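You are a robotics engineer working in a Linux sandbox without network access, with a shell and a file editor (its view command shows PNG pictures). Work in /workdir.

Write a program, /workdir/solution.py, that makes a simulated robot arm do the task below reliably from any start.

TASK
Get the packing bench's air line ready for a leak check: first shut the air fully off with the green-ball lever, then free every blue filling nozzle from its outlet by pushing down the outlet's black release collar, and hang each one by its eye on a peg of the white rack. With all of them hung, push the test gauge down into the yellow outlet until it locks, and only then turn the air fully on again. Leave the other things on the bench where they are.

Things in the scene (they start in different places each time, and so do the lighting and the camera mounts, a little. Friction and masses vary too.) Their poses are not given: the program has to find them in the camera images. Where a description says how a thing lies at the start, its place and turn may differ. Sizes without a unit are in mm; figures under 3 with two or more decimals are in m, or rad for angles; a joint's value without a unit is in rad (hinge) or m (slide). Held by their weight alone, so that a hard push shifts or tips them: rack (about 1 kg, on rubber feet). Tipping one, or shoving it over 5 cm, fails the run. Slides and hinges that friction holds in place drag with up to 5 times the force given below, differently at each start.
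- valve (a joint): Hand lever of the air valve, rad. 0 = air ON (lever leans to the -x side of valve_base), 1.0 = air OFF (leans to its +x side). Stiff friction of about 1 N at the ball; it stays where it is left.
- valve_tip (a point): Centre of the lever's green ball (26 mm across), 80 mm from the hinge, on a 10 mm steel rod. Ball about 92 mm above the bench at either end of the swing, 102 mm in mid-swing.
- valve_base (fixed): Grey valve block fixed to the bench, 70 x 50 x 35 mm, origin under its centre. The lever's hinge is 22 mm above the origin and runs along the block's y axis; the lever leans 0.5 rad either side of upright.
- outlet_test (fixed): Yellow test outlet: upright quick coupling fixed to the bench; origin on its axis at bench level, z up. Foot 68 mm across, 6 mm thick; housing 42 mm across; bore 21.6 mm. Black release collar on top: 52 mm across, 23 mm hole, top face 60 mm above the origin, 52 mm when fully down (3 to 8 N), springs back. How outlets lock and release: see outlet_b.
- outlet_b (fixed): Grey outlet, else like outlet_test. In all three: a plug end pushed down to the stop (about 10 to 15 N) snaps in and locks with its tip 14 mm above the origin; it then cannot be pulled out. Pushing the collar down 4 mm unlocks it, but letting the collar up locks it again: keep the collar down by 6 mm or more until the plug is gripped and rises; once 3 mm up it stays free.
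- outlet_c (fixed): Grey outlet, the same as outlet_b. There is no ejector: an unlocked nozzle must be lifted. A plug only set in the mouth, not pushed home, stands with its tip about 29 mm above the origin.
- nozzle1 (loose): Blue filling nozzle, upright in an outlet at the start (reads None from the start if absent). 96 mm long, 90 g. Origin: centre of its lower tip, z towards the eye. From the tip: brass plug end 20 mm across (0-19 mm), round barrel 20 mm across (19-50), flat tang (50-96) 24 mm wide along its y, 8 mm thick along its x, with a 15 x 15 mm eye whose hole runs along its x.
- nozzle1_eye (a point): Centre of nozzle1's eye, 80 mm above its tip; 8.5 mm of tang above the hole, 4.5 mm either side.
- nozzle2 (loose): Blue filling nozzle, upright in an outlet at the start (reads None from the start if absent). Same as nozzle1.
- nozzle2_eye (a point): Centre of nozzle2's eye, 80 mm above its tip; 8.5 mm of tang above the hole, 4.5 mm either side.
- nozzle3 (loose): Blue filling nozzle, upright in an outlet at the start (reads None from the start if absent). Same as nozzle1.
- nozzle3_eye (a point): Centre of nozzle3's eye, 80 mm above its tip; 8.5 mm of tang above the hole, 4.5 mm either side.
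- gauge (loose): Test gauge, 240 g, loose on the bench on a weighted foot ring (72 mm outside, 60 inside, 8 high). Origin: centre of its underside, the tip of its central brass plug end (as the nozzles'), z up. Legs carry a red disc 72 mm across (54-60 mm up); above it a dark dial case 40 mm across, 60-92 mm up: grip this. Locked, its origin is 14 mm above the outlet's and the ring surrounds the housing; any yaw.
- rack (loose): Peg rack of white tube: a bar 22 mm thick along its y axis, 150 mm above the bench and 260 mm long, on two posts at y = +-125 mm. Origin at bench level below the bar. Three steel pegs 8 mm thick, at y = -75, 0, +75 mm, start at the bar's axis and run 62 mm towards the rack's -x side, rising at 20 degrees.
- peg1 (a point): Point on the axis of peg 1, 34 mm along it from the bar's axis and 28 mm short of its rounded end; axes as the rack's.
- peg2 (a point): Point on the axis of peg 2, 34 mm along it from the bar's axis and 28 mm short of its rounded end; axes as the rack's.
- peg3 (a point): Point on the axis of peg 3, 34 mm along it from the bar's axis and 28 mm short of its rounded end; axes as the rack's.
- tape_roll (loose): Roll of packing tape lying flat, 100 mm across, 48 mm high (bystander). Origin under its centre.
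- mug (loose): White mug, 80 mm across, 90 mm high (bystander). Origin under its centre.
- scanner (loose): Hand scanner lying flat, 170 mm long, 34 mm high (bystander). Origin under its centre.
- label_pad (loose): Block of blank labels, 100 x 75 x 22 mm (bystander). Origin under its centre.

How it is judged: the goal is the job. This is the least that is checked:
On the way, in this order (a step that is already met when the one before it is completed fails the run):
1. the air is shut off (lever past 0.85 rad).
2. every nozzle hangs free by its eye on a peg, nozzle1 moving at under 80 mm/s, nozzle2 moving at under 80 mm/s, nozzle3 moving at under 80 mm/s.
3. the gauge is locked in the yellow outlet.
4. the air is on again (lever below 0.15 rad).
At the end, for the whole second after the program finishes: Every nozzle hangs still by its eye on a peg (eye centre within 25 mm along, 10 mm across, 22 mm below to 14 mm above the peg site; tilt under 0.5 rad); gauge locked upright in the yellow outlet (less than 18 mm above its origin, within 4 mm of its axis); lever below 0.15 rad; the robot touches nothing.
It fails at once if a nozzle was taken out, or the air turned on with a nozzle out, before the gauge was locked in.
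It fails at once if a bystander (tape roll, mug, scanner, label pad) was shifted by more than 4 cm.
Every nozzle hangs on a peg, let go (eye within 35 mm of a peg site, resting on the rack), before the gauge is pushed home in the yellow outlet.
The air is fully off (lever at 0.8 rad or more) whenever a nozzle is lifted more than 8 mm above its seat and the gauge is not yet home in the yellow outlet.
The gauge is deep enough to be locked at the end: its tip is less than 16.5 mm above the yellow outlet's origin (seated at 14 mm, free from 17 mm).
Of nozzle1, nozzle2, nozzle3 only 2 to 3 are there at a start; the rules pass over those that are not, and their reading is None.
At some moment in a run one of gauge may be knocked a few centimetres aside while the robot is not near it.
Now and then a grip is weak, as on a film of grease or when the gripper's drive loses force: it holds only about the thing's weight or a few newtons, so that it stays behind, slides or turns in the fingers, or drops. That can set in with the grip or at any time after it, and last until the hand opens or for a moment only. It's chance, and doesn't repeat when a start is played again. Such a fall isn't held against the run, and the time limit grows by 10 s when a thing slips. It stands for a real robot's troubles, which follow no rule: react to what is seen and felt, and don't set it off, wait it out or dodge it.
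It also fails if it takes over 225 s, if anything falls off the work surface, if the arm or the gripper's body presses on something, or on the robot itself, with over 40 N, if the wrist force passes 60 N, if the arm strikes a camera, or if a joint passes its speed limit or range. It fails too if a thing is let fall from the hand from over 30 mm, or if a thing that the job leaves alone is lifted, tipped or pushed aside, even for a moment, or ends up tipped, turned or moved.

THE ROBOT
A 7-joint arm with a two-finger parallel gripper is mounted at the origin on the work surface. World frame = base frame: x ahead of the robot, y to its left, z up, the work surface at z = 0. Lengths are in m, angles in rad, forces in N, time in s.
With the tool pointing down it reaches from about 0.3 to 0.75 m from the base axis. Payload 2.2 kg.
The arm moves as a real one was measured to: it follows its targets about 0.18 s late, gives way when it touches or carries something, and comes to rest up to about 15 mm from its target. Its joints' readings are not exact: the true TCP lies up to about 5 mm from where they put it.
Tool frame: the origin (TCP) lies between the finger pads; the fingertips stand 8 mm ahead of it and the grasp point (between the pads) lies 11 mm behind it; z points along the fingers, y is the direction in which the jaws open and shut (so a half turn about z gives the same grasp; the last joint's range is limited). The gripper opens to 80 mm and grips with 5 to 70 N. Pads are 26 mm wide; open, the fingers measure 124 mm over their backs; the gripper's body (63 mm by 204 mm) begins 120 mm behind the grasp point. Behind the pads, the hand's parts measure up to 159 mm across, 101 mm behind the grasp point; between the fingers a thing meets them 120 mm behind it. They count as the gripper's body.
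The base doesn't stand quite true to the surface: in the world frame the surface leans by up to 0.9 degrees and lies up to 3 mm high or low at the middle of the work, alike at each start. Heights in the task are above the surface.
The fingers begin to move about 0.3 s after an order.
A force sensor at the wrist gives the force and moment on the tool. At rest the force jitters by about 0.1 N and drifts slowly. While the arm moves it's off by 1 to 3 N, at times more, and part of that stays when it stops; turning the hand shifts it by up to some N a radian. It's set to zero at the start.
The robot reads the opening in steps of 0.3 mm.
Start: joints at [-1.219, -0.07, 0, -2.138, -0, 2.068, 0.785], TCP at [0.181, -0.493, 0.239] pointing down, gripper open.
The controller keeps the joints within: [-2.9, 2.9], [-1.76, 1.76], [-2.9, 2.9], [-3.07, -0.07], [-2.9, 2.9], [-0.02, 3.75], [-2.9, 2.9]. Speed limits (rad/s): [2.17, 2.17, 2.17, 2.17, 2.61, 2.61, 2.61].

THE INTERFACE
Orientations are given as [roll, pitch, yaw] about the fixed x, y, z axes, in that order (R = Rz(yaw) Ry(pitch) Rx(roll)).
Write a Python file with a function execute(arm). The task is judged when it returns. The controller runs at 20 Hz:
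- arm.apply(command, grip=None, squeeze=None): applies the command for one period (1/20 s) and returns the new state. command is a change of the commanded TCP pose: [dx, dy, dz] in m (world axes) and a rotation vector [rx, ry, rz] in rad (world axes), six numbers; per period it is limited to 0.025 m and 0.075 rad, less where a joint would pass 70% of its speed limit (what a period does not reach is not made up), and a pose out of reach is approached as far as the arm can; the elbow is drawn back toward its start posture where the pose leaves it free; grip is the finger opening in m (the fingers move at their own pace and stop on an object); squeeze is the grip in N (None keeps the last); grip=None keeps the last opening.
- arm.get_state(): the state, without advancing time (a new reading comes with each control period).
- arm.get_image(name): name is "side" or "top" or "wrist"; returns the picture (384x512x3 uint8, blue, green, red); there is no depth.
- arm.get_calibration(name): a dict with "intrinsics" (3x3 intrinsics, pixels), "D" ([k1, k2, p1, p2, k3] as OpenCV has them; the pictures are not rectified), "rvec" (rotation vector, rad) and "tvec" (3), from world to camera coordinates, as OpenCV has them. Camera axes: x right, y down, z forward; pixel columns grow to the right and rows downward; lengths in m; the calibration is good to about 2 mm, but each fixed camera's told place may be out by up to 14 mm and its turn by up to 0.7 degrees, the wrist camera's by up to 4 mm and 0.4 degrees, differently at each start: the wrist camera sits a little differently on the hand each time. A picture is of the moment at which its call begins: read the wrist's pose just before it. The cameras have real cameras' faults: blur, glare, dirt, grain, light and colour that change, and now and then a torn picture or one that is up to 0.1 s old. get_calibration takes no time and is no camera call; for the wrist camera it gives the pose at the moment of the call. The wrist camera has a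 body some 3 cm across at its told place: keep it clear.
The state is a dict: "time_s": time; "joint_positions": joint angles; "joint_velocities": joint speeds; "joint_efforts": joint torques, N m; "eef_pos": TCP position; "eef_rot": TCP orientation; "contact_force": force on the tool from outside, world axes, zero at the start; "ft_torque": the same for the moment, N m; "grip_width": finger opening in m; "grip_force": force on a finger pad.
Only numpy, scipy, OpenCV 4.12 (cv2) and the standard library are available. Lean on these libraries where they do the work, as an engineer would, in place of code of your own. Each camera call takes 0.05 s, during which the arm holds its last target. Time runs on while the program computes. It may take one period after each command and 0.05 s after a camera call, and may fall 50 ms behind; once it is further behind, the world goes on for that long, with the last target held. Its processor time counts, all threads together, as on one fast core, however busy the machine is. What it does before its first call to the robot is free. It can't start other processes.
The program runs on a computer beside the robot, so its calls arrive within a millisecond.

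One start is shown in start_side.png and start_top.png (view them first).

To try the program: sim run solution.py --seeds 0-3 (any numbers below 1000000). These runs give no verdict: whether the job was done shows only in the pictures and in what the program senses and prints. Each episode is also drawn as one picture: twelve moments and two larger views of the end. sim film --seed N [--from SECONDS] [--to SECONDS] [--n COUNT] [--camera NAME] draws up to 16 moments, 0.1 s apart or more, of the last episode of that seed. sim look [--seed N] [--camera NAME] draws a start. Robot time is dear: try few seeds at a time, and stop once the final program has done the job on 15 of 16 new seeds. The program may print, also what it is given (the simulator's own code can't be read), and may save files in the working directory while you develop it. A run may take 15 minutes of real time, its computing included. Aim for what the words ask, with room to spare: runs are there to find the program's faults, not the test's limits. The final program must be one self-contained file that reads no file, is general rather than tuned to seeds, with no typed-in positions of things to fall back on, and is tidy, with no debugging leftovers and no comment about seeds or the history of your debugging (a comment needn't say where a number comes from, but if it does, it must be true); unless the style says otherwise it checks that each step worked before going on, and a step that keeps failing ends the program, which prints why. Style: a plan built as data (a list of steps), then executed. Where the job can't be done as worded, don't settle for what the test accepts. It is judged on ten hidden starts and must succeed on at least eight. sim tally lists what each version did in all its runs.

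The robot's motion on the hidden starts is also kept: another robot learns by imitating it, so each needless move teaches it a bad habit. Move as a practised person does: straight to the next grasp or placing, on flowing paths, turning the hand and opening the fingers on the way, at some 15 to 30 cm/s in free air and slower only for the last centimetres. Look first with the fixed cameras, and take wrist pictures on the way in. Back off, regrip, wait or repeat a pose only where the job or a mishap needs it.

View /workdir/start_side.png

View /workdir/start_top.png

```bash
cd /workdir; ls -la; sim --help; nproc; python3 -c "import cv2,scipy;print(cv2.__version__,scipy.__version__)"; pip list 2>/dev/null
```

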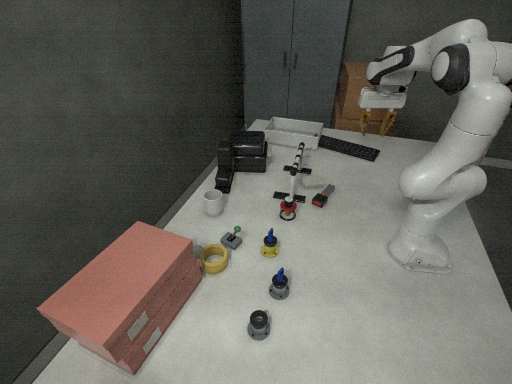

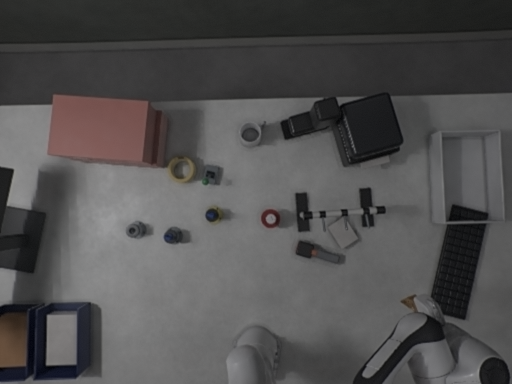

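```text
total 532
drwxr-xr-x  3 agent agent   4096 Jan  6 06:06 .
drwxr-xr-x 23 root  root    4096 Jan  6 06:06 ..
drwxr-xr-x  2 agent agent   4096 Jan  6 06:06 pics
-rw-r--r--  1 agent agent 336875 Jan  1  1970 start_side.png
-rw-r--r--  1 agent agent 191325 Jan  1  1970 start_top.png
usage: sim [-h] {run,look,film,tally} ...

positional arguments:
  {run,look,film,tally}

options:
  -h, --help            show this help message and exit
4
4.12.0 1.16.1
```

```bash
cd /workdir; for c in run look film tally; do sim $c --help; done; ls pics; python3 -c "import matplotlib" ; python3 --version
```

```bash
cd /workdir; time sim look --seed 1; sim look --seed 1 --camera wrist; ls pics
```

```text
usage: sim run [-h] [--seeds SEEDS] [--film] program

positional arguments:
  program

options:
  -h, --help     show this help message and exit
  --seeds SEEDS
  --film
usage: sim look [-h] [--seed SEED] [--camera CAMERA]

options:
  -h, --help       show this help message and exit
  --seed SEED
  --camera CAMERA
usage: sim film [-h] [--seed SEED] [--from START] [--to STOP] [--n N]
                [--camera CAMERA]

options:
  -h, --help       show this help message and exit
  --seed SEED
  --from START
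  --to STOP
  --n N
  --camera CAMERA
usage: sim tally [-h] [program]

positional arguments:
  program

options:
  -h, --help  show this help message and exit
Python 3.13.15
Traceback (most recent call last):
  File "<string>", line 1, in <module>
    import matplotlib
ModuleNotFoundError: No module named 'matplotlib'
```

```text
picture: /workdir/pics/look_1.png
picture: /workdir/pics/look_2.png
look_1.png
look_2.png

real	0m8.208s
user	0m0.066s
sys	0m0.029s
```

View /workdir/pics/look_1.png

View /workdir/pics/look_2.png

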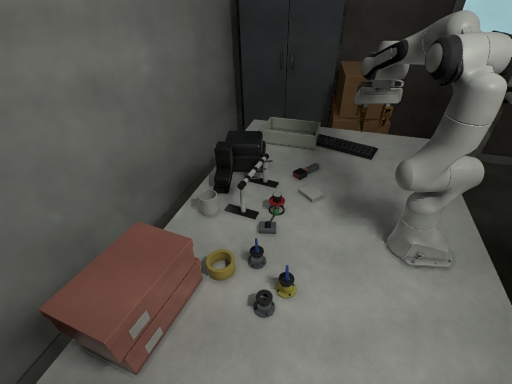

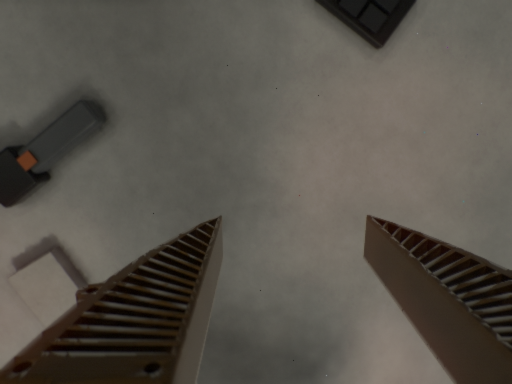

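```bash
cd /workdir; mkdir -p dev data; cat > dev/probe0.py <<'E'
import numpy as np, cv2, pickle, time
def execute(arm):
    np.set_printoptions(precision=4,suppress=True)
    s=arm.get_state(); print(s)
    d={'s':s}
    for n in ['side','top','wrist']:
        c=arm.get_calibration(n); print(n,c)
        R=cv2.Rodrigues(np.array(c['rvec'],float))[0]; print('pos',-R.T@np.array(c['tvec']),'\n',R.T)
        d[n]=(c,[arm.get_image(n) for _ in range(3)])
    pickle.dump(d,open('/workdir/data/p0_%d.pkl'%(time.time()*10),'wb'))
E
sim run dev/probe0.py --seeds 0-1; ls data
for s in 2 3 4 5 6 7 8 9 10 11 12 13; do sim look --seed $s --camera top; done
```

```text
seed 0: ran (1.75 s)
  peaks (forces smoothed over 0.04 s; joint_speed as a share of its limit): {'wrist_N': 0.11, 'joint_speed': 0.0}
  printed:
    {'time_s': 0.0, 'joint_positions': array([-1.219 , -0.0714,  0.    , -2.1374,  0.    ,  2.0677,  0.785 ]), 'joint_velocities': array([-0.0008, -0.0001, -0.0008, -0.0002,  0.0002,  0.0003,  0.0002]), 'joint_efforts': array([ -0.3029, -27.0561,  -0.306 ,  22.5557,   0.5591,   2.3714,
             0.1925]), 'eef_pos': array([ 0.181 , -0.4932,  0.24  ]), 'eef_rot': array([ 3.1416, -0.0017, -1.219 ]), 'contact_force': array([0., 0., 0.]), 'ft_torque': array([-0.0029, -0.0019, -0.0043]), 'grip_force': 0.0, 'grip_width': 0.08045999999999999}
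    side {'intrinsics': array([[278.496,   0.   , 262.588],
           [  0.   , 278.496, 192.428],
           [  0.   ,   0.   ,   1.   ]]), 'D': array([0., 0., 0., 0., 0.]), 'rvec': array([ 0.4252, -2.663 ,  1.3007]), 'tvec': array([0.5554, 0.2037, 1.0595])}
    pos [0.2968 0.8482 0.8155] 
     [[-0.949  -0.1874  0.2535]
     [-0.3151  0.5845 -0.7477]
     [-0.008  -0.7895 -0.6137]]
    top {'intrinsics': array([[340.576,   0.   , 255.5  ],
           [  0.   , 340.576, 191.5  ],
           [  0.   ,   0.   ,   1.   ]]), 'D': array([-0.05,  0.06,  0.  ,  0.  ,  0.  ]), 'rvec': array([ 2.1819, -2.1711,  0.0698]), 'tvec': array([-0.0218,  0.6008,  1.2894])}
    pos [ 0.5008 -0.0353  1.3311] 
     [[ 0.0055 -0.9971  0.0763]
     [-0.9999 -0.0045  0.0125]
     [-0.0121 -0.0764 -0.997 ]]
    wrist {'intrinsics': array([[349.0987,   0.    , 255.5   ],
           [  0.    , 350.1333, 191.5   ],
           [  0.    ,   0.    ,   1.    ]]), 'D': array([-0.0778,  0.055 ,  0.    ,  0.    ,  0.    ]), 'rvec': array([-0.5386,  3.0348,  0.3518]), 'tvec': array([0.0241, 0.4806, 0.5414])}
    pos [ 0.2258 -0.5474  0.4172] 
     [[-0.939  -0.3351 -0.0779]
     [-0.344   0.914   0.215 ]
     [-0.0008  0.2286 -0.9735]]
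seed 1: ran (1.75 s)
  peaks (forces smoothed over 0.04 s; joint_speed as a share of its limit): {'wrist_N': 0.11, 'joint_speed': 0.0}
  printed:
    {'time_s': 0.0, 'joint_positions': array([-1.219 , -0.0714,  0.    , -2.1374,  0.    ,  2.0677,  0.785 ]), 'joint_velocities': array([-0.0007,  0.0002,  0.0006,  0.0004,  0.0003, -0.0003,  0.0004]), 'joint_efforts': array([ -0.2951, -26.9981,  -0.2781,  22.6247,   0.6107,   2.3937,
             0.1916]), 'eef_pos': array([ 0.181 , -0.4932,  0.24  ]), 'eef_rot': array([-3.1416, -0.0017, -1.219 ]), 'contact_force': array([0., 0., 0.]), 'ft_torque': array([ 0.0043, -0.0098,  0.0029]), 'grip_force': 0.0, 'grip_width': 0.08045999999999999}
    side {'intrinsics': array([[278.496,   0.   , 262.588],
           [  0.   , 278.496, 192.428],
           [  0.   ,   0.   ,   1.   ]]), 'D': array([0., 0., 0., 0., 0.]), 'rvec': array([ 0.3815, -2.6755,  1.3222]), 'tvec': array([0.5452, 0.205 , 1.0642])}
    pos [0.3135 0.8448 0.8123] 
     [[-0.9592 -0.1662  0.2288]
     [-0.2827  0.5834 -0.7614]
     [-0.0069 -0.795  -0.6066]]
    top {'intrinsics': array([[340.576,   0.   , 255.5  ],
           [  0.   , 340.576, 191.5  ],
           [  0.   ,   0.   ,   1.   ]]), 'D': array([-0.05,  0.06,  0.  ,  0.  ,  0.  ]), 'rvec': array([ 2.2002, -2.1677,  0.095 ]), 'tvec': array([-0.0284,  0.5927,  1.2635])}
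    pos [ 0.4903 -0.0113  1.3069] 
     [[ 0.0146 -0.9967  0.0798]
     [-0.9999 -0.0151 -0.0065]
     [ 0.0076 -0.0797 -0.9968]]
    wrist {'intrinsics': array([[349.0987,   0.    , 255.5   ],
           [  0.    , 350.1333, 191.5   ],
           [  0.    ,   0.    ,   1.    ]]), 'D': array([-0.0778,  0.055 ,  0.    ,  0.    ,  0.    ]), 'rvec': array([-0.5386,  3.0348,  0.3518]), 'tvec': array([0.0241, 0.4806, 0.5414])}
    pos [ 0.2258 -0.5474  0.4172] 
     [[-0.939  -0.3351 -0.0779]
     [-0.344   0.914   0.215 ]
     [-0.0008  0.2286 -0.9735]]
2 run
p0_17992156741.pkl
p0_17992156761.pkl
picture: /workdir/pics/look_3.png
picture: /workdir/pics/look_4.png
picture: /workdir/pics/look_5.png
picture: /workdir/pics/look_6.png
picture: /workdir/pics/look_7.png
picture: /workdir/pics/look_8.png
picture: /workdir/pics/look_9.png
picture: /workdir/pics/look_10.png
picture: /workdir/pics/look_11.png
picture: /workdir/pics/look_12.png
picture: /workdir/pics/look_13.png
picture: /workdir/pics/look_14.png
```

```bash
cd /workdir; python3 -c "
import cv2,numpy as np
ims=[cv2.resize(cv2.imread('pics/look_%d.png'%i)[90:300,90:430],None,fx=1.8,fy=1.8,interpolation=cv2.INTER_CUBIC) for i in range(3,15)]
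cv2.imwrite('m.png',np.vstack([np.hstack(ims[i*3:i*3+3]) for i in range(4)]))
"
```

View /workdir/m.png

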